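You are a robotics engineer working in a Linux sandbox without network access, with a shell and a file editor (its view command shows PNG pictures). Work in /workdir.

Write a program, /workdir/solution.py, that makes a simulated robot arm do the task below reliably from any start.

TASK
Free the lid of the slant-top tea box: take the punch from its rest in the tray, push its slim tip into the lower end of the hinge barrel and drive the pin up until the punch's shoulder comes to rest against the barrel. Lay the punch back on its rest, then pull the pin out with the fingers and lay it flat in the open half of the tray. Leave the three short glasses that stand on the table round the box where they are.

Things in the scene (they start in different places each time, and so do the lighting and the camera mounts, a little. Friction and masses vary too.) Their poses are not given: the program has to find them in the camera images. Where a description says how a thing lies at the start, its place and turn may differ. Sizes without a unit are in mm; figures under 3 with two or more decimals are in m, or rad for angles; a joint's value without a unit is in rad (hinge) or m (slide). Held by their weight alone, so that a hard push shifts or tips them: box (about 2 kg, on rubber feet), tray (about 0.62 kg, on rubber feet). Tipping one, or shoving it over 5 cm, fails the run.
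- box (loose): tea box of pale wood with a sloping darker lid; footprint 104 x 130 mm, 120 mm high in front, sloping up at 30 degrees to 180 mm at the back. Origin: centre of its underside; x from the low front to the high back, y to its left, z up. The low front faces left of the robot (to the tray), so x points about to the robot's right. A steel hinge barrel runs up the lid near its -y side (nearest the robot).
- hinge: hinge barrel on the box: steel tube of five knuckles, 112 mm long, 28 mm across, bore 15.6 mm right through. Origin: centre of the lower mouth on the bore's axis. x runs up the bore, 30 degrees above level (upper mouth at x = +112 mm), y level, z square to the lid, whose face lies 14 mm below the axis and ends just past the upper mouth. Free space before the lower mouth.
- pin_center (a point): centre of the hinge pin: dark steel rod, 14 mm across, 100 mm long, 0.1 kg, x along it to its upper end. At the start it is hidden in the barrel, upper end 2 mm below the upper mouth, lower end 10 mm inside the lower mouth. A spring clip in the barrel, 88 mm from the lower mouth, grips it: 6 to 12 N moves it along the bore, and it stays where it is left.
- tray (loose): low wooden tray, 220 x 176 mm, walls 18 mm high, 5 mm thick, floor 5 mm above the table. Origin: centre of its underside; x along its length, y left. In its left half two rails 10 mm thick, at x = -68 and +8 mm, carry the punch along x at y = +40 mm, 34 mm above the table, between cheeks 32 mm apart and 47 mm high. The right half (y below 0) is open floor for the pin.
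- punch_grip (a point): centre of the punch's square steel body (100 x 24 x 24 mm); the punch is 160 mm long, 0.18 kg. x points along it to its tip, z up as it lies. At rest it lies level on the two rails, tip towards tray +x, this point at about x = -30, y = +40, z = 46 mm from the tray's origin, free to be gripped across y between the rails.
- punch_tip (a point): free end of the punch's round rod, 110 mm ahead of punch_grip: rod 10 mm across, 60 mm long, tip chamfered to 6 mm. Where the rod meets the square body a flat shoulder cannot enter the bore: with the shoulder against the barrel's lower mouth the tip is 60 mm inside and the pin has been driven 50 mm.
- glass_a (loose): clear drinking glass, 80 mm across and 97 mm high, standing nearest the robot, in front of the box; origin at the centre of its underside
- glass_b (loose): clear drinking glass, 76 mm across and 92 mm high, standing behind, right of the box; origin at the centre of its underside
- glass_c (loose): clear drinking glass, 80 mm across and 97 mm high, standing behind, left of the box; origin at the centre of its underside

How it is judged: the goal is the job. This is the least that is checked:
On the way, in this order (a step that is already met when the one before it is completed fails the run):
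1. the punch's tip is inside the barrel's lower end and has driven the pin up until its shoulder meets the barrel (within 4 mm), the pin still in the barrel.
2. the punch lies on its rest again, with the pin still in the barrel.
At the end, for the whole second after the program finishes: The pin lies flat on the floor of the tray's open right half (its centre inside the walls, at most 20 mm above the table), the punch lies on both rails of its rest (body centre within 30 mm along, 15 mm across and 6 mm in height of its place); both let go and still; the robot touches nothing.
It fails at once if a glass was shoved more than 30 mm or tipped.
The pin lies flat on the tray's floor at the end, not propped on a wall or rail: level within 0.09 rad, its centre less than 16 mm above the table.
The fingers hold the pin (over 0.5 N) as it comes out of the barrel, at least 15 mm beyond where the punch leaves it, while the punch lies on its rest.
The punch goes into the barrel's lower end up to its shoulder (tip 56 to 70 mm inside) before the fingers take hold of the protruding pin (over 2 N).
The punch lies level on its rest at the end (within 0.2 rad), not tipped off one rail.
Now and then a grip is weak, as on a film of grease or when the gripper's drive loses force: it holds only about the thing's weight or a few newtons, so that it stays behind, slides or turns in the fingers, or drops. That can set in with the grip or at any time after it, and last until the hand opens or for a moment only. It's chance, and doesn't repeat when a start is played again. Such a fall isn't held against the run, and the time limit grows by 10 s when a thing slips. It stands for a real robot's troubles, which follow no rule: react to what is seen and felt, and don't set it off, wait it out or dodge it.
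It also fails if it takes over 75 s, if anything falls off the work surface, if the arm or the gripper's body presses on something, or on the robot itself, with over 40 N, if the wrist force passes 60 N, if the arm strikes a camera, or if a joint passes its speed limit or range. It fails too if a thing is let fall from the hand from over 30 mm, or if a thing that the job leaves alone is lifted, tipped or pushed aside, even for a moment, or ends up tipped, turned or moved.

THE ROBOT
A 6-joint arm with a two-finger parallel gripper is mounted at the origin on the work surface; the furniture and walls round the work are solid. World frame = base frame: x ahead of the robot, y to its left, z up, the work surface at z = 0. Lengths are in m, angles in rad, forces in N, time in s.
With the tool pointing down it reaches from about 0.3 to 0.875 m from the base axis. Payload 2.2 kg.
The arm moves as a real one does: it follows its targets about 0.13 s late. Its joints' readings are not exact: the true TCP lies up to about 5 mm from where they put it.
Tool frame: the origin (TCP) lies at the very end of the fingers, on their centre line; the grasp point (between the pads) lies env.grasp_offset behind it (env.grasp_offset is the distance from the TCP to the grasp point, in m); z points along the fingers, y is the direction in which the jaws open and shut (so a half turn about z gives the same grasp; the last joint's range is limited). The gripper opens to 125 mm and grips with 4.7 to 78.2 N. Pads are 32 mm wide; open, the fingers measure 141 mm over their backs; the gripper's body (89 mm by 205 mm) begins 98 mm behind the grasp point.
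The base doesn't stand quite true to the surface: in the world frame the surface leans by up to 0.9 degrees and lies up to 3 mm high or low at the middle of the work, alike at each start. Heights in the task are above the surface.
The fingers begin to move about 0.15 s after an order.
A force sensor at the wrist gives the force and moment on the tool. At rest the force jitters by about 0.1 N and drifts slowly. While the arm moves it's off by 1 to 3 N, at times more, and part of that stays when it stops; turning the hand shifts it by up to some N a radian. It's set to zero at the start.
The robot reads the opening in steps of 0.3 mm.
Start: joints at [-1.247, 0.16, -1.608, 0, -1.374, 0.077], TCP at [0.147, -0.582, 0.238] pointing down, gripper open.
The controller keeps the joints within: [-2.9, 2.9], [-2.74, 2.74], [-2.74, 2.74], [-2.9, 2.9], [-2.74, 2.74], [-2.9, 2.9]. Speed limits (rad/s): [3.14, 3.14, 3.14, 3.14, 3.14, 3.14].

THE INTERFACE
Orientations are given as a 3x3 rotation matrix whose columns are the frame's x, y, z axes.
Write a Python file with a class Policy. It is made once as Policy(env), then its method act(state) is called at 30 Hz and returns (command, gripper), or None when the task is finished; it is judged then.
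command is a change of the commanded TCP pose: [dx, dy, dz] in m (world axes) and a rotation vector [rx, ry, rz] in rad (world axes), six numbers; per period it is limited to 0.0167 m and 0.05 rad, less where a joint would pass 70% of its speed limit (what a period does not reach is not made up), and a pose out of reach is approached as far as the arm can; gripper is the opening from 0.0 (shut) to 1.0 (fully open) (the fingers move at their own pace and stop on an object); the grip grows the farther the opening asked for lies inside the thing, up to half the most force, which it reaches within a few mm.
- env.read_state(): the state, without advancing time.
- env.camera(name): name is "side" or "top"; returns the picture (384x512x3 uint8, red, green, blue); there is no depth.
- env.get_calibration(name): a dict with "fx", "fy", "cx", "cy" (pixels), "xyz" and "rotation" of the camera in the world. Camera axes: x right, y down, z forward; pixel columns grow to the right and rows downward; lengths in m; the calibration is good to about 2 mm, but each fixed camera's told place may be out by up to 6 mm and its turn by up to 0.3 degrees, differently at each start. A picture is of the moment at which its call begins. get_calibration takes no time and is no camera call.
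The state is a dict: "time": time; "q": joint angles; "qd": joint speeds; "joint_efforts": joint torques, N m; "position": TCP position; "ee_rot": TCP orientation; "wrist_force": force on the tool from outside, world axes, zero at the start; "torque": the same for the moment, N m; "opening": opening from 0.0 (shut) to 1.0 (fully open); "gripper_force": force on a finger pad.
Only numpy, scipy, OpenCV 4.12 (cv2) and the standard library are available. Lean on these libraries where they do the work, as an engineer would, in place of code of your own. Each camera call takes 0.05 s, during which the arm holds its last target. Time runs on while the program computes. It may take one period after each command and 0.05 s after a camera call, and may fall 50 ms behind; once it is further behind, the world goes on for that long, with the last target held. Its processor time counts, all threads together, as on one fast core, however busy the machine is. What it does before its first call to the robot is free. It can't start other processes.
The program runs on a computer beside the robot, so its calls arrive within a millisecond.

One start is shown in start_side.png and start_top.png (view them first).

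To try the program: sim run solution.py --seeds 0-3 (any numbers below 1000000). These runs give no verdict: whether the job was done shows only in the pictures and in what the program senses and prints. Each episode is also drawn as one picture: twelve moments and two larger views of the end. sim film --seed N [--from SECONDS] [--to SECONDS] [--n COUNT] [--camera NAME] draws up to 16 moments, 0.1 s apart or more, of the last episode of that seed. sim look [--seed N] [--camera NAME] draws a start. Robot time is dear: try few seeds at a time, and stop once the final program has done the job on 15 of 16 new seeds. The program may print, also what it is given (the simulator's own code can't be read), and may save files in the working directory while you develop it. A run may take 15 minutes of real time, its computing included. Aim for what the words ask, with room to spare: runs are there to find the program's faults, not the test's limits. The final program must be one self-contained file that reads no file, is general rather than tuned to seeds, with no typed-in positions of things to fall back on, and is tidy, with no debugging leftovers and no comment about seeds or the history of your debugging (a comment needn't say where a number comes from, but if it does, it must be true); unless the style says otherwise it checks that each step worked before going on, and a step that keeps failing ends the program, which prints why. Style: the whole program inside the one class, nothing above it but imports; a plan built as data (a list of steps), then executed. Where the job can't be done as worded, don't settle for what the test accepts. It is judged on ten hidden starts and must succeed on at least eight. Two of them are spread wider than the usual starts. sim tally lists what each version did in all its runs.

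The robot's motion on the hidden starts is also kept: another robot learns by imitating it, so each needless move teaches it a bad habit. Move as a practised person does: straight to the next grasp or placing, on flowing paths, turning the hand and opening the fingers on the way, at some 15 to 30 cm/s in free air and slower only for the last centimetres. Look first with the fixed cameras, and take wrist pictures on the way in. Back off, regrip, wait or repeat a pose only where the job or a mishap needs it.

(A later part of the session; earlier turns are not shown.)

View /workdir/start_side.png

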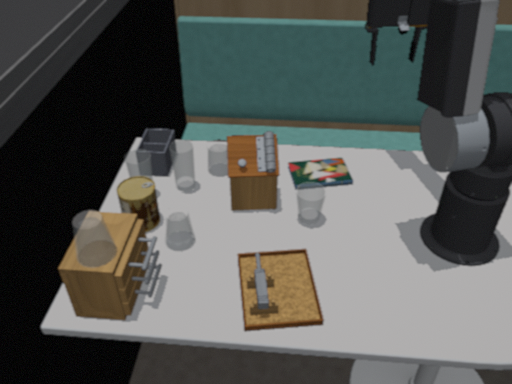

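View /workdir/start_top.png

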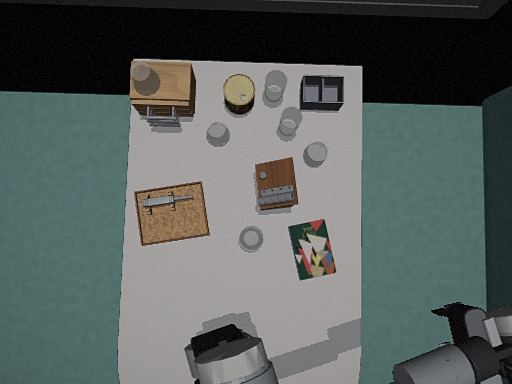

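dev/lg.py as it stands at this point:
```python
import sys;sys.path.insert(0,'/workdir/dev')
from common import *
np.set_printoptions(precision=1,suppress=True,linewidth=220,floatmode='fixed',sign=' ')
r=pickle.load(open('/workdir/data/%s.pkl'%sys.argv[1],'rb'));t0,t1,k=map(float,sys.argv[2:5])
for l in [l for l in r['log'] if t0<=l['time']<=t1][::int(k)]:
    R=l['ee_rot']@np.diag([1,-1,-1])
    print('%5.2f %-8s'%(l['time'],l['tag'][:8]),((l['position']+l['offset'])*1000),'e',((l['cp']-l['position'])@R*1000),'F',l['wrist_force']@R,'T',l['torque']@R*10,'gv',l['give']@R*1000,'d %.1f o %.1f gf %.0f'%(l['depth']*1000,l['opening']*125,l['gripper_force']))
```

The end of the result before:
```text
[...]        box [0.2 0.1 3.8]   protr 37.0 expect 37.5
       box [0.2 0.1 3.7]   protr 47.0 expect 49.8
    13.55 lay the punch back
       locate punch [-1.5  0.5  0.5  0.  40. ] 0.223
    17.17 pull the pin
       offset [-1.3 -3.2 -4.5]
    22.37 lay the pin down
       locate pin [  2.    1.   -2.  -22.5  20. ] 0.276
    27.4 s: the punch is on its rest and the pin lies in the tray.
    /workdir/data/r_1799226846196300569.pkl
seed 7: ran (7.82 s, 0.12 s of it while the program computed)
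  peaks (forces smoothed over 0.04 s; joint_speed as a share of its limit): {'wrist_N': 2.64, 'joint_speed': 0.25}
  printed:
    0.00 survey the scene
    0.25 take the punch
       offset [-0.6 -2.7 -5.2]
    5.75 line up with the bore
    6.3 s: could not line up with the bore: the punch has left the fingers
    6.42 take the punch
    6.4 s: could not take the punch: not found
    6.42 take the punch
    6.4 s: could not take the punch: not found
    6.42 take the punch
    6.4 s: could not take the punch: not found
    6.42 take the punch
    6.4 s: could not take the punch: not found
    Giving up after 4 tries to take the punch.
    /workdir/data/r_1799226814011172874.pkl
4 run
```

```bash
cd /workdir; python3 dev/lg.py b7 5.4 6.4 1; echo; python3 dev/lg.py b4 7 14.2 3; echo;  python3 dev/lg.py b5 7.5 11.5 4; python3 - <<'E'
import pickle,numpy as np
for k in(4,5,6):
    L=pickle.load(open('/workdir/data/b%d.pkl'%k,'rb'))['log'];print([(round(l['time'],2),l['tag'][:7],round(np.linalg.norm(l['wrist_force']))) for l in L if np.linalg.norm(l['wrist_force'])>9][:30])
E
```

```text
 5.42 take_pun [ 586.6  251.7   33.4] e [ 0.2  0.1 -0.5] F [-0.0 -0.1 -0.3] T [-0.2  0.1 -0.0] gv [ 0.0  0.0  0.0] d -195.7 o 54.0 gf 0
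 5.45 take_pun [ 586.7  251.7   33.1] e [ 0.2  0.1 -0.2] F [-0.0 -0.1 -0.1] T [-0.3 -0.0 -0.1] gv [ 0.0  0.0  0.0] d -195.9 o 54.0 gf 0
 5.48 take_pun [ 586.9  251.7   33.0] e [ 0.3 -0.1 -0.1] F [ 0.1 -0.2 -0.3] T [-0.2  0.1  0.0] gv [ 0.0  0.0  0.0] d -196.0 o 54.0 gf 0
 5.52 take_pun [ 587.0  251.8   33.1] e [ 0.4 -0.2 -0.1] F [-0.1 -0.1  0.3] T [-0.1  0.2 -0.1] gv [ 0.0  0.0  0.0] d -196.1 o 54.0 gf 0
 5.55 take_pun [ 587.2  251.9   33.1] e [ 0.4 -0.4 -0.2] F [-0.1 -0.0  0.3] T [-0.0 -0.0  0.2] gv [ 0.0  0.0  0.0] d -196.2 o 53.0 gf 0
 5.58 take_pun [ 587.2  251.9   33.0] e [ 0.4 -0.4 -0.0] F [-0.1 -0.1 -0.0] T [ 0.1  0.1  0.1] gv [ 0.0  0.0  0.0] d -196.2 o 48.0 gf 0
 5.62 take_pun [ 587.1  251.8   32.8] e [ 0.4 -0.3  0.1] F [ 0.1 -0.1  0.1] T [-0.1  0.0  0.1] gv [ 0.0  0.0  0.0] d -196.2 o 40.9 gf 0
 5.65 take_pun [ 587.0  251.7   32.7] e [ 0.3 -0.2  0.2] F [ 0.3 -0.3  0.0] T [-0.1 -0.1  0.1] gv [ 0.0  0.0  0.0] d -196.2 o 32.7 gf 0
 5.68 take_pun [ 586.9  251.6   32.6] e [ 0.2 -0.1  0.4] F [ 0.8  0.6 -1.0] T [ 1.0 -0.6  0.4] gv [ 0.0  0.0  0.0] d -196.2 o 24.0 gf 4
 5.72 take_pun [ 586.9  251.6   32.6] e [ 0.1 -0.1  0.4] F [ 0.1 -0.1  0.0] T [-0.2  0.1 -0.1] gv [ 0.0  0.0  0.0] d -193.0 o 24.0 gf 39
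 5.75 line_up_ [ 586.9  251.6   32.6] e [ 0.2 -0.1  0.5] F [-0.1 -0.0  1.3] T [ 0.2  0.5 -0.1] gv [ 0.0  0.0  0.0] d -193.0 o 24.0 gf 39
 5.78 line_up_ [ 586.9  251.6   32.6] e [ 0.1 -0.1  0.8] F [ 0.0 -0.2  0.8] T [-0.1  0.2 -0.0] gv [ 0.0  0.0  0.0] d -193.0 o 24.0 gf 39
 5.82 line_up_ [ 586.9  251.6   32.5] e [ 0.2 -0.1  1.6] F [-0.0 -0.2  1.2] T [-0.0  0.7 -0.3] gv [ 0.0  0.0  0.0] d -193.0 o 24.0 gf 39
 5.85 line_up_ [ 586.9  251.6   32.5] e [ 0.1 -0.1  2.9] F [-0.1 -0.2  1.5] T [ 0.2  0.7 -0.1] gv [ 0.0  0.0  0.0] d -193.0 o 24.0 gf 39
 5.88 line_up_ [ 586.9  251.6   32.6] e [ 0.1 -0.1  4.9] F [-0.3  0.1  0.9] T [ 0.1  0.7 -0.0] gv [ 0.0  0.0  0.0] d -193.0 o 24.0 gf 39
 5.92 line_up_ [ 586.9  251.6   32.6] e [ 0.1 -0.0  7.5] F [-0.4  0.3 -0.9] T [ 0.7  0.5  0.1] gv [ 0.0  0.0  0.0] d -193.0 o 24.0 gf 39
 5.95 line_up_ [ 586.5  251.4   32.7] e [-0.1  0.3 10.7] F [-0.0 -0.3 -2.3] T [ 0.3  0.4 -0.1] gv [ 0.0  0.0  0.0] d -192.7 o 24.0 gf 39
 5.98 line_up_ [ 585.9  251.1   33.3] e [-0.5  0.9 14.0] F [ 0.6 -0.3 -2.4] T [ 0.0  0.1 -0.1] gv [ 0.0  0.0  0.0] d -192.1 o 24.0 gf 39
 6.02 line_up_ [ 585.1  250.7   34.6] e [-0.9  1.6 16.9] F [ 0.4 -0.1 -2.4] T [-0.2 -0.2 -0.1] gv [ 0.0  0.0  0.0] d -190.9 o 24.0 gf 39
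 6.05 line_up_ [ 584.5  250.4   36.7] e [-1.3  2.2 18.9] F [-0.1 -0.1 -3.2] T [-0.2  0.0 -0.0] gv [ 0.0  0.0  0.0] d -189.5 o 24.0 gf 39
 6.08 line_up_ [ 583.9  250.1   39.4] e [-1.5  2.7 20.0] F [ 1.0 -0.4 -3.0] T [-0.5 -0.3  0.0] gv [ 0.0  0.0  0.0] d -187.8 o 23.7 gf 39
 6.12 line_up_ [ 583.7  250.0   42.9] e [-0.8  2.9 20.1] F [ 1.3 -0.6 -3.0] T [-0.9 -0.3 -0.1] gv [ 0.0  0.0  0.0] d -186.0 o 24.0 gf 14
 6.15 line_up_ [ 584.1  250.2   47.1] e [  1.1   2.4  19.1] F [-0.0 -0.6 -2.0] T [-0.9 -0.3  0.0] gv [ 0.0  0.0  0.0] d -184.1 o 24.0 gf 10
 6.18 line_up_ [ 585.0  250.5   51.9] e [  3.8   1.5  17.2] F [-0.4 -0.6 -1.6] T [-0.4  0.4  0.1] gv [ 0.0  0.0  0.0] d -182.1 o 24.0 gf 10
 6.22 line_up_ [ 586.1  250.5   56.7] e [  7.0   0.3  14.9] F [-0.7 -0.4 -0.7] T [ 0.0  0.7 -0.1] gv [ 0.0  0.0  0.0] d -179.9 o 24.0 gf 9
 6.25 line_up_ [ 586.9  250.0   61.3] e [10.0 -0.7 12.4] F [-1.6 -0.3  1.0] T [ 0.4  0.8  0.0] gv [ 0.0  0.0  0.0] d -177.2 o 22.5 gf 0
 6.28 line_up_ [ 587.4  248.7   65.3] e [11.1 -1.4  9.8] F [ 0.0 -0.5  1.5] T [ 0.1  0.7 -0.1] gv [ 0.0  0.0  0.0] d -174.0 o 11.2 gf 0
 6.32 line_up_ [ 587.4  246.7   68.8] e [10.9 -1.7  7.3] F [ 0.1  0.2  1.6] T [ 0.0  0.9  0.0] gv [ 0.0  0.0  0.0] d -170.3 o 5.6 gf 0
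 6.35 line_up_ [ 587.2  244.5   71.5] e [ 9.8 -1.7  5.2] F [ 0.3  0.4  1.7] T [ 0.1  0.2 -0.0] gv [ 0.0  0.0  0.0] d -166.7 o 2.8 gf 0
 6.38 line_up_ [ 586.6  242.5   73.4] e [ 8.6 -1.4  3.8] F [-0.4  0.4  0.7] T [ 0.0  1.1  0.0] gv [ 0.0  0.0  0.0] d -163.8 o 1.2 gf 0

 7.00 line_up_ [ 594.4   48.9   74.4] e [ 0.2  0.8 -0.2] F [-0.7 -0.1 -2.6] T [-0.7  9.8  0.1] gv [ 0.0  0.0  0.0] d -10.2 o 23.7 gf 39
 7.20 drive_pi [ 595.3   46.2   74.6] e [-1.5 -0.7  0.8] F [-1.2  0.0 -1.3] T [-0.2 10.7  0.0] gv [ 0.0  0.0  0.0] d -8.1 o 23.7 gf 39
 7.30 drive_pi [ 595.2   46.1   74.4] e [-0.1 -0.7  1.0] F [-1.2  0.2 -1.5] T [-0.3 10.4  0.1] gv [ 0.0  0.0  0.0] d -8.1 o 23.7 gf 39
 7.40 drive_pi [ 595.1   46.1   74.5] e [ 0.0 -0.5  1.0] F [-1.4  0.2 -1.3] T [  0.2  10.8   0.1] gv [ 0.0  0.0  0.0] d -8.0 o 23.7 gf 39
 7.50 drive_pi [ 594.7   45.9   74.5] e [-0.2 -0.2  1.1] F [-1.3 -0.1 -1.6] T [-0.1 10.5  0.2] gv [ 0.0  0.0  0.0] d -7.7 o 23.7 gf 39
 7.60 drive_pi [ 594.8   46.0   74.7] e [ 1.5 -0.3  0.9] F [-1.4  0.1 -1.5] T [-0.1 10.6  0.1] gv [ 0.0  0.0  0.0] d -7.7 o 23.7 gf 39
 7.70 drive_pi [ 594.5   45.8   75.2] e [ 4.1 -0.0  0.6] F [-1.5  0.3 -1.6] T [-0.1 10.8  0.1] gv [ 0.0  0.0  0.0] d -7.3 o 23.7 gf 39
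 7.80 drive_pi [ 593.7   45.4   76.4] e [ 5.9  0.7 -0.1] F [-1.9  0.1 -1.6] T [-0.3 11.1  0.2] gv [ 0.0  0.0  0.0] d -6.2 o 23.7 gf 39
 7.90 drive_pi [ 593.1   42.9   78.3] e [ 5.7  0.5 -0.6] F [-2.1  0.3 -1.1] T [ 0.0 10.8 -0.0] gv [ 0.0  0.0  0.0] d -3.0 o 23.7 gf 39
 8.00 drive_pi [ 592.4   39.4   80.2] e [ 4.7  0.3 -0.4] F [-1.8 -0.5 -1.2] T [-0.1 10.7 -0.0] gv [ 0.0  0.0  0.0] d 1.0 o 23.7 gf 39
 8.10 drive_pi [ 591.8   36.1   81.6] e [ 3.1  0.2 -0.1] F [-1.0 -0.1 -2.4] T [  0.3  11.2   0.5] gv [ 0.0  0.0  0.0] d 4.7 o 23.7 gf 39
 8.20 drive_pi [ 591.8   33.8   82.7] e [ 0.9 -0.4  0.1] F [-2.2  2.4 -3.9] T [  5.4  14.8   2.2] gv [ 0.0  0.0  0.0] d 7.1 o 23.7 gf 39
 8.30 drive_pi [ 591.7   32.1   83.5] e [-1.0 -0.8  0.3] F [-1.6  2.5 -3.5] T [  6.2  13.2   2.4] gv [ 0.0  0.0  0.0] d 9.0 o 23.7 gf 39
 8.40 drive_pi [ 591.6   32.1   83.4] e [-0.9 -0.7  0.3] F [-1.6  2.4 -3.6] T [  6.9  13.1   2.8] gv [ 0.0  0.0  0.0] d 8.9 o 23.7 gf 39
 8.50 drive_pi [ 591.6   32.1   83.4] e [-0.9 -0.7  0.3] F [-1.6  2.6 -3.8] T [  7.3  13.6   3.0] gv [ 0.0  0.0  0.0] d 8.9 o 23.7 gf 39
 8.60 drive_pi [ 591.6   32.0   83.5] e [-1.1 -0.7  0.3] F [-1.8  3.2 -4.4] T [  8.4  14.5   3.5] gv [ 0.0  0.0  0.0] d 9.0 o 23.7 gf 39
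 8.70 drive_pi [ 591.5   32.1   83.5] e [-1.0 -0.5  0.3] F [-1.8  4.1 -4.4] T [ 10.5  14.3   4.4] gv [ 0.0  0.0  0.0] d 9.0 o 23.7 gf 39
 8.80 drive_pi [ 591.4   32.2   83.5] e [-0.2 -0.1  0.0] F [-1.2  5.2 -4.7] T [ 12.8  13.4   5.2] gv [ 0.0  0.0  0.0] d 9.0 o 23.7 gf 39
 8.90 drive_pi [ 591.3   32.2   83.5] e [-0.9 -0.4  0.2] F [-1.2  5.2 -4.8] T [ 13.1  13.6   5.4] gv [ 0.0  0.0  0.0] d 9.0 o 23.7 gf 39
 9.00 drive_pi [ 591.3   32.3   83.5] e [-0.9 -0.3  0.2] F [-0.3  5.6 -5.6] T [ 13.8  12.2   5.7] gv [ 0.0  0.0  0.0] d 8.9 o 23.7 gf 39
 9.10 drive_pi [ 591.2   32.4   83.5] e [-0.8 -0.3  0.1] F [ 0.1  5.7 -5.7] T [ 14.3  11.5   5.8] gv [ 0.0  0.0  0.0] d 8.8 o 23.7 gf 39
 9.20 drive_pi [ 591.2   32.5   83.5] e [-0.8 -0.4  0.1] F [ 0.3  5.7 -5.7] T [ 14.6  11.4   6.0] gv [ 0.0  0.0  0.0] d 8.8 o 23.7 gf 39
 9.30 drive_pi [ 591.2   32.7   83.5] e [-0.6 -0.8  0.1] F [ 0.5  6.0 -6.2] T [ 15.3  11.2   6.3] gv [ 0.0  0.0  0.0] d 8.6 o 24.0 gf 39
 9.40 drive_pi [ 591.2   32.8   83.4] e [-0.1 -0.0  0.0] F [ 0.5  6.3 -6.4] T [ 16.2  11.3   6.6] gv [ 0.0  0.0  0.0] d 8.4 o 24.0 gf 39
 9.50 drive_pi [ 590.9   33.1   83.3] e [-0.2  0.2  0.1] F [ 0.2  5.5 -5.6] T [ 14.2  11.4   6.0] gv [ 0.0  0.0  0.0] d 8.2 o 23.7 gf 39
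 9.60 drive_pi [ 590.9   33.1   83.3] e [-0.3  0.2  0.1] F [ 0.2  5.7 -5.6] T [ 14.5  11.2   6.0] gv [ 0.0  0.0  0.0] d 8.3 o 23.7 gf 39
 9.70 drive_pi [ 590.9   33.1   83.3] e [-0.2  0.2  0.1] F [ 0.3  5.7 -5.4] T [ 14.7  11.3   6.0] gv [ 0.0  0.0  0.0] d 8.2 o 23.7 gf 39
 9.80 drive_pi [ 590.9   33.1   83.3] e [-0.2  0.2  0.3] F [ 0.3  5.7 -5.5] T [ 14.6  10.9   6.1] gv [ 0.0  0.0  0.0] d 8.2 o 23.7 gf 39
 9.90 drive_pi [ 590.9   33.1   83.3] e [-0.2  0.2  0.8] F [ 0.4  5.6 -5.8] T [ 14.4  11.2   6.2] gv [ 0.0  0.0  0.0] d 8.2 o 23.7 gf 39
10.00 drive_pi [ 590.8   33.1   83.3] e [-0.0  0.1  0.0] F [ 0.5  6.1 -5.8] T [ 16.0  11.4   6.5] gv [ 0.0  0.0  0.0] d 8.2 o 24.0 gf 39
10.10 drive_pi [ 590.7   33.2   83.3] e [-0.2  0.4  0.0] F [ 0.1  6.0 -5.8] T [ 15.1  11.4   6.3] gv [ 0.0  0.0  0.0] d 8.2 o 23.7 gf 39
10.20 drive_pi [ 590.6   33.3   83.3] e [-0.1  0.6  0.0] F [ 0.1  5.6 -5.6] T [ 14.3  11.3   6.1] gv [ 0.0  0.0  0.0] d 8.1 o 23.7 gf 39
10.30 drive_pi [ 590.6   33.2   83.3] e [-0.2  0.6  0.1] F [ 0.1  5.6 -5.7] T [ 14.4  11.4   6.0] gv [ 0.0  0.0  0.0] d 8.2 o 23.7 gf 39
10.40 drive_pi [ 590.6   33.2   83.3] e [-0.2  0.6 -0.1] F [-0.1  5.6 -5.4] T [ 14.3  11.6   5.8] gv [ 0.0  0.0  0.0] d 8.1 o 23.7 gf 39
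10.50 drive_pi [ 590.6   33.2   83.3] e [-0.2  0.6 -0.5] F [ 0.3  5.5 -5.9] T [ 14.5  11.2   6.1] gv [ 0.0  0.0  0.0] d 8.1 o 23.7 gf 39
10.60 drive_pi [ 590.6   33.2   83.3] e [-0.1  0.6 -1.0] F [ 0.2  5.8 -5.7] T [ 14.5  11.3   6.0] gv [ 0.0  0.0  0.0] d 8.1 o 23.7 gf 39
10.70 drive_pi [ 590.6   33.3   83.3] e [-0.1  0.6 -1.5] F [ 0.2  5.7 -5.5] T [ 14.4  11.4   6.1] gv [ 0.0  0.0  0.0] d 8.1 o 23.7 gf 39
10.80 drive_pi [ 590.7   33.4   83.1] e [ 0.0  0.1  0.0] F [ 0.4  5.1 -5.2] T [ 12.8  11.1   5.4] gv [ 0.0  0.0  0.0] d 7.9 o 23.7 gf 39
10.90 drive_pi [ 590.8   33.6   83.0] e [ 0.3  0.4  0.1] F [-0.2  4.4 -4.7] T [ 12.1  11.4   5.1] gv [ 0.0  0.0  0.0] d 7.7 o 23.7 gf 39
11.00 drive_pi [ 590.8   33.6   83.0] e [ 0.7  0.4  0.1] F [-0.4  4.9 -4.8] T [ 12.0  11.6   5.1] gv [ 0.0  0.0  0.0] d 7.7 o 23.7 gf 39
11.10 drive_pi [ 590.8   33.6   83.0] e [ 3.4  0.4  0.1] F [-0.3  4.5 -4.7] T [ 12.1  11.7   5.0] gv [ 0.0  0.0  0.0] d 7.7 o 23.7 gf 39
11.20 drive_pi [ 590.7   33.6   83.1] e [ 6.8  0.5  0.0] F [-2.2  4.5 -4.9] T [ 11.7  15.4   4.8] gv [ 0.0  0.0  0.0] d 7.8 o 23.7 gf 39
11.30 drive_pi [ 590.3   31.7   84.4] e [ 8.0  0.5 -0.1] F [-2.9  4.7 -5.6] T [ 13.1  18.3   5.3] gv [ 0.0  0.0  0.0] d 10.1 o 23.7 gf 39
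11.40 drive_pi [ 589.5   28.5   86.1] e [ 7.8  0.5 -0.0] F [-6.2  3.6 -5.4] T [  8.9  25.1   3.0] gv [ 0.0  0.0  0.0] d 13.8 o 23.7 gf 39
11.50 drive_pi [ 587.9   25.6   87.8] e [ 7.6  1.1  0.1] F [-6.2  2.8 -4.7] T [  5.7  23.9   2.3] gv [ 0.0 -0.2 -0.0] d 17.5 o 23.7 gf 39
11.60 drive_pi [ 587.5   21.0   90.7] e [ 5.7 -0.2 -0.0] F [-4.9  1.1 -3.5] T [  3.1  21.4   1.2] gv [ 0.0 -0.7  0.1] d 22.9 o 23.7 gf 39
11.75 drive_pi [ 586.5   16.4   93.4] e [ 3.8 -1.0  0.3] F [-5.3  1.0 -3.0] T [  2.0  21.6   0.6] gv [ 0.0 -1.3  0.4] d 28.2 o 23.7 gf 39
11.85 drive_pi [ 585.6   14.0   94.8] e [ 4.5 -1.4  0.5] F [-4.7  1.3 -3.4] T [  3.5  22.3   1.4] gv [ 0.0 -1.8  0.6] d 31.1 o 23.7 gf 39
11.95 drive_pi [ 584.8   11.3   96.6] e [ 4.6 -1.7  0.5] F [-5.1  2.4 -4.4] T [  6.6  24.3   2.7] gv [-0.0 -2.3  0.8] d 34.4 o 23.7 gf 39
12.10 drive_pi [ 583.1    7.3   99.3] e [ 3.0 -1.2  0.2] F [-4.9  3.2 -6.4] T [  8.5  25.7   3.5] gv [-0.0 -2.4  0.8] d 39.5 o 23.7 gf 39
12.20 drive_pi [ 581.9    5.7  100.2] e [ 4.4 -0.7  0.3] F [-6.3  3.2 -6.2] T [  8.9  26.3   3.7] gv [-0.0 -2.6  0.7] d 41.6 o 23.7 gf 39
12.30 drive_pi [ 580.9    3.2  101.7] e [ 4.9 -0.5  0.1] F [-5.9  2.9 -7.8] T [  8.7  27.8   3.3] gv [-0.0 -2.8  0.4] d 44.6 o 23.7 gf 39
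12.40 drive_pi [ 579.5    0.2  103.3] e [ 4.8 -0.0 -0.0] F [-5.8  3.3 -8.0] T [  7.9  28.6   3.1] gv [ 0.0 -3.0  0.1] d 48.3 o 23.7 gf 39
12.55 drive_pi [578.0  -4.3 106.0] e [-3.4  0.2  0.0] F [-5.8  3.5 -9.0] T [  8.4  29.2   3.4] gv [ 0.0  0.0  0.0] d 53.7 o 23.7 gf 39
12.65 drive_pi [577.5  -5.1 106.2] e [-7.9  0.7  0.3] F [-3.9  3.3 -7.3] T [  8.3  22.3   3.2] gv [ 0.0  0.0  0.0] d 54.5 o 23.7 gf 39
12.75 drive_pi [577.6  -4.7 105.6] e [-13.2   0.9   0.7] F [ 1.9  2.3 -7.4] T [  7.8  11.2   3.3] gv [ 0.0  0.0  0.0] d 53.8 o 23.7 gf 39
12.85 drive_pi [ 579.0    0.1  102.6] e [-13.4   1.1   0.8] F [-0.1  1.2 -7.2] T [  4.2  13.4   2.0] gv [ 0.0  0.0  0.0] d 48.0 o 23.7 gf 39
12.95 drive_pi [ 580.3    6.2   99.1] e [-12.2   1.7   0.7] F [ 0.3  0.8 -7.2] T [  2.5  12.9   1.2] gv [ 0.0  0.0  0.0] d 40.9 o 23.7 gf 39
13.05 drive_pi [ 582.0   12.5   95.5] e [-10.7   1.9   0.6] F [ 0.0 -0.4 -6.1] T [  0.0  13.0   0.2] gv [ 0.0  0.0  0.0] d 33.4 o 23.7 gf 39
13.15 drive_pi [ 584.3   18.5   92.1] e [-9.6  1.5  0.3] F [-0.1 -0.3 -7.6] T [-0.8 13.1 -0.3] gv [ 0.0  0.0  0.0] d 26.3 o 23.7 gf 39
13.25 drive_pi [ 586.0   24.0   88.9] e [-9.0  1.6  0.2] F [-0.4 -1.5 -6.9] T [-3.1 13.0 -1.2] gv [ 0.0  0.0  0.0] d 19.7 o 23.7 gf 39
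13.35 drive_pi [ 587.6   29.3   85.8] e [-8.6  1.7  0.1] F [ 0.2 -3.5 -6.3] T [-5.6 12.8 -2.1] gv [ 0.0  0.0  0.0] d 13.4 o 23.7 gf 39
13.45 drive_pi [ 589.9   34.6   83.0] e [-8.2  1.2 -0.2] F [-1.3 -2.0 -3.0] T [-4.1 12.4 -0.3] gv [ 0.0  0.0  0.0] d 7.0 o 23.7 gf 39
13.55 drive_pi [ 594.8   40.5   81.8] e [-7.4 -1.9 -2.7] F [-0.6  0.4 -0.6] T [ 0.5 10.0 -0.0] gv [ 0.0  0.0  0.0] d 0.4 o 23.7 gf 39
13.65 drive_pi [ 595.9   45.3   78.1] e [-4.1 -1.5 -1.9] F [-1.4 -0.6 -1.7] T [-0.5 10.7 -0.0] gv [ 0.0  0.0  0.0] d -5.7 o 23.7 gf 39
13.75 take_pun [ 596.0   48.8   74.7] e [ 0.3 -0.8 -0.6] F [-1.5 -0.2 -2.0] T [-0.4 11.4  0.1] gv [ 0.0  0.0  0.0] d -10.3 o 23.7 gf 39
13.85 take_pun [ 595.6   49.3   73.8] e [-0.1 -0.2  2.1] F [-1.3 -0.1 -1.9] T [-0.2 10.8  0.2] gv [ 0.0  0.0  0.0] d -11.1 o 23.7 gf 39
13.95 take_pun [ 595.2   49.5   74.6] e [-4.1  0.2  7.6] F [-0.7 -0.2 -2.2] T [-0.2 10.0  0.1] gv [ 0.0  0.0  0.0] d -10.8 o 23.7 gf 39
14.05 take_pun [ 596.0   53.2   77.3] e [-6.8 -0.6 10.2] F [-1.0 -0.4 -2.0] T [-0.3  9.9  0.0] gv [ 0.0  0.0  0.0] d -12.8 o 23.7 gf 39
14.15 take_pun [ 598.2   60.7   80.7] e [-8.9 -4.5 10.5] F [-1.9  0.8 -0.6] T [ 0.7 10.6 -0.0] gv [ 0.0  0.0  0.0] d -17.8 o 23.7 gf 39

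 7.50 drive_pi [ 567.9   65.1   74.9] e [ 2.6 -0.0  0.4] F [-1.0  0.4 -1.4] T [  0.1  10.2   0.3] gv [ 0.0  0.0  0.0] d -7.9 o 23.7 gf 39
 7.63 drive_pi [ 566.8   63.7   74.8] e [ 5.4  0.8  1.2] F [-1.4 -0.4 -1.9] T [-0.5 10.8  0.2] gv [ 0.0  0.0  0.0] d -6.7 o 23.7 gf 39
 7.77 drive_pi [ 567.0   60.1   77.6] e [ 5.0  0.2  0.6] F [-1.3  0.4 -1.5] T [  0.0  10.4   0.3] gv [ 0.0  0.0  0.0] d -2.2 o 23.7 gf 39
 7.90 drive_pi [ 567.0   56.4   80.4] e [ 4.3 -0.3 -0.0] F [-1.5  0.6 -1.3] T [-0.0 10.4  0.2] gv [ 0.0  0.0  0.0] d 2.4 o 23.7 gf 39
 8.03 drive_pi [ 566.4   52.7   82.6] e [ 1.3 -0.2 -0.1] F [-1.4  0.2 -1.5] T [-0.1 10.0  0.2] gv [ 0.0  0.0  0.0] d 6.7 o 23.7 gf 39
 8.17 drive_pi [ 566.1   51.1   83.6] e [-0.7 -0.1 -0.1] F [-1.0  0.1 -1.4] T [-0.0 10.2  0.2] gv [ 0.0  0.0  0.0] d 8.7 o 23.7 gf 39
 8.30 drive_pi [ 565.9   51.0   83.4] e [-0.6  0.1  0.1] F [-1.1  0.0 -1.4] T [-0.1 10.3  0.2] gv [ 0.0  0.0  0.0] d 8.6 o 23.7 gf 39
 8.43 drive_pi [ 565.9   51.1   83.5] e [-0.6  0.1  0.0] F [-1.1  0.2 -1.3] T [-0.0 10.4  0.2] gv [ 0.0  0.0  0.0] d 8.6 o 23.7 gf 39
 8.57 drive_pi [ 565.9   51.1   83.5] e [-0.6  0.1 -0.0] F [-1.1  0.3 -1.5] T [-0.0 10.4  0.3] gv [ 0.0  0.0  0.0] d 8.6 o 23.7 gf 39
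 8.70 drive_pi [ 565.9   51.0   83.4] e [-0.7  0.6  0.0] F [-1.4  0.3 -1.4] T [  0.0  10.4   0.1] gv [ 0.0  0.0  0.0] d 8.7 o 23.7 gf 39
 8.83 drive_pi [ 565.7   50.9   82.8] e [-0.5  1.5  0.7] F [-1.0  0.4 -1.3] T [  0.4  10.1   0.4] gv [ 0.0  0.0  0.0] d 8.5 o 23.7 gf 39
 8.97 drive_pi [ 566.4   51.3   82.5] e [ 0.1  1.5  0.7] F [-1.1 -0.0 -1.4] T [-0.1 10.4  0.3] gv [ 0.0  0.0  0.0] d 7.9 o 23.7 gf 39
 9.10 drive_pi [ 568.0   51.9   83.1] e [ 0.5  0.6 -0.2] F [-0.9 -0.3 -1.5] T [  0.1  10.3   0.1] gv [ 0.0  0.0  0.0] d 7.5 o 23.7 gf 39
 9.23 drive_pi [ 568.8   52.3   83.3] e [ 0.8  0.6 -0.6] F [-1.0 -0.1 -1.4] T [  0.1  10.1   0.1] gv [ 0.0  0.0  0.0] d 7.2 o 23.7 gf 39
 9.37 drive_pi [ 569.5   51.9   83.3] e [ 0.6  0.5 -0.5] F [-1.2  0.1 -1.1] T [-0.0 10.3  0.0] gv [ 0.0  0.0  0.0] d 7.4 o 23.7 gf 39
 9.50 drive_pi [ 570.2   51.3   83.3] e [ 0.1  0.4 -0.2] F [-1.0  0.2 -1.8] T [-0.0 10.4  0.2] gv [ 0.0  0.0  0.0] d 7.9 o 23.7 gf 39
 9.63 drive_pi [ 570.8   50.8   83.3] e [-0.2  0.5  0.0] F [-1.0  0.1 -1.5] T [  0.1  10.3   0.2] gv [ 0.0  0.0  0.0] d 8.2 o 23.7 gf 39
 9.77 drive_pi [ 571.4   50.7   83.2] e [-0.2  0.5  0.0] F [-0.9  0.2 -1.5] T [  0.1  10.3   0.2] gv [ 0.0  0.0  0.0] d 8.2 o 23.7 gf 39
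 9.90 drive_pi [ 571.7   50.6   83.2] e [-0.0 -0.4  0.0] F [-1.4 -0.6 -1.1] T [-1.5 10.4 -0.5] gv [ 0.0  0.0  0.0] d 8.2 o 23.7 gf 39
10.03 drive_pi [ 571.7   50.6   83.2] e [-0.1 -2.7  0.1] F [-1.2 -0.5 -1.6] T [-1.6 10.4 -0.5] gv [ 0.0  0.0  0.0] d 8.2 o 23.7 gf 39
10.17 drive_pi [ 570.3   49.8   83.7] e [-1.3 -3.9  0.2] F [-0.7  0.4 -1.4] T [  0.5  10.0   0.2] gv [ 0.0  0.0  0.0] d 9.3 o 23.7 gf 39
10.30 drive_pi [ 567.2   50.4   83.6] e [-1.2 -1.3  0.2] F [-1.3 -0.2 -2.1] T [-0.3 10.2 -0.1] gv [ 0.0  0.0  0.0] d 9.2 o 23.7 gf 39
10.43 drive_pi [ 566.2   51.4   83.5] e [-0.3 -0.2 -0.2] F [-1.5  0.0 -1.5] T [-0.1 10.4  0.1] gv [ 0.0  0.0  0.0] d 8.3 o 23.7 gf 39
10.57 drive_pi [ 565.9   52.1   83.1] e [ 0.4  0.0 -0.2] F [-1.2  0.1 -1.3] T [  0.2  10.5   0.1] gv [ 0.0  0.0  0.0] d 7.6 o 23.7 gf 39
10.70 drive_pi [ 565.8   52.2   83.0] e [ 0.5 -0.5 -0.1] F [-0.9  0.4 -1.5] T [  1.0  10.2   0.8] gv [ 0.0  0.0  0.0] d 7.5 o 23.7 gf 39
10.83 drive_pi [ 565.6   52.3   83.0] e [ 0.6  0.4 -0.1] F [-0.9  1.3 -1.6] T [ 2.7  9.9  1.3] gv [ 0.0  0.0  0.0] d 7.4 o 24.0 gf 39
10.97 drive_pi [ 565.6   52.3   82.9] e [ 0.7  0.5 -0.1] F [-1.1  1.5 -1.4] T [ 3.2  9.7  1.3] gv [ 0.0  0.0  0.0] d 7.3 o 24.0 gf 39
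11.10 drive_pi [ 565.6   52.3   82.9] e [ 0.7  0.5 -0.1] F [-1.0  1.5 -1.3] T [ 3.2  9.5  1.4] gv [ 0.0  0.0  0.0] d 7.3 o 24.0 gf 39
11.23 drive_pi [ 565.6   52.5   82.7] e [ 0.9  0.5  0.4] F [-1.0  1.5 -1.8] T [  3.0  10.3   1.4] gv [ 0.0  0.0  0.0] d 7.1 o 24.0 gf 39
11.37 drive_pi [ 565.8   52.4   83.2] e [ 0.1  0.0 -0.0] F [-1.4  1.1 -1.9] T [  2.5  10.9   1.1] gv [ 0.0  0.0  0.0] d 7.4 o 24.0 gf 39
11.50 drive_pi [ 565.8   52.1   83.5] e [ 0.2  0.3 -0.5] F [-1.3  0.9 -2.0] T [  2.5  10.7   1.1] gv [ 0.0  0.0  0.0] d 7.8 o 24.0 gf 39
[(12.17, 'drive_p', 9), (12.2, 'drive_p', 9), (12.23, 'drive_p', 10), (12.27, 'drive_p', 10), (12.3, 'drive_p', 10), (12.33, 'drive_p', 10), (12.37, 'drive_p', 10), (12.4, 'drive_p', 10), (12.43, 'drive_p', 10), (12.47, 'drive_p', 10), (12.55, 'drive_p', 11), (12.58, 'drive_p', 11), (12.62, 'drive_p', 10), (40.18, 'take_pu', 12), (40.25, 'take_pu', 13), (40.28, 'take_pu', 11), (47.55, 'drive_p', 9), (47.58, 'drive_p', 10), (47.62, 'drive_p', 10), (47.65, 'drive_p', 9), (47.68, 'drive_p', 10), (47.72, 'drive_p', 10), (47.75, 'drive_p', 9), (47.78, 'drive_p', 10), (47.82, 'drive_p', 10), (47.85, 'drive_p', 11), (47.88, 'drive_p', 11), (47.92, 'drive_p', 11), (47.95, 'drive_p', 11), (47.98, 'drive_p', 11)]
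[(17.2, 'lay_pun', 10), (25.87, 'lay_pin', 9), (25.9, 'lay_pin', 21), (25.93, 'lay_pin', 25), (25.97, 'lay_pin', 23), (26.0, 'lay_pin', 18), (26.03, 'lay_pin', 18), (26.07, 'lay_pin', 19), (26.1, 'lay_pin', 20), (26.13, 'lay_pin', 20), (26.17, 'lay_pin', 19), (26.2, 'lay_pin', 15)]
[(16.83, 'lay_pun', 17), (26.13, 'lay_pin', 16), (26.17, 'lay_pin', 23), (26.2, 'lay_pin', 27), (26.23, 'lay_pin', 29), (26.27, 'lay_pin', 29), (26.3, 'lay_pin', 31), (26.33, 'lay_pin', 31), (26.37, 'lay_pin', 31), (26.4, 'lay_pin', 30), (26.43, 'lay_pin', 28), (26.47, 'lay_pin', 23)]
```

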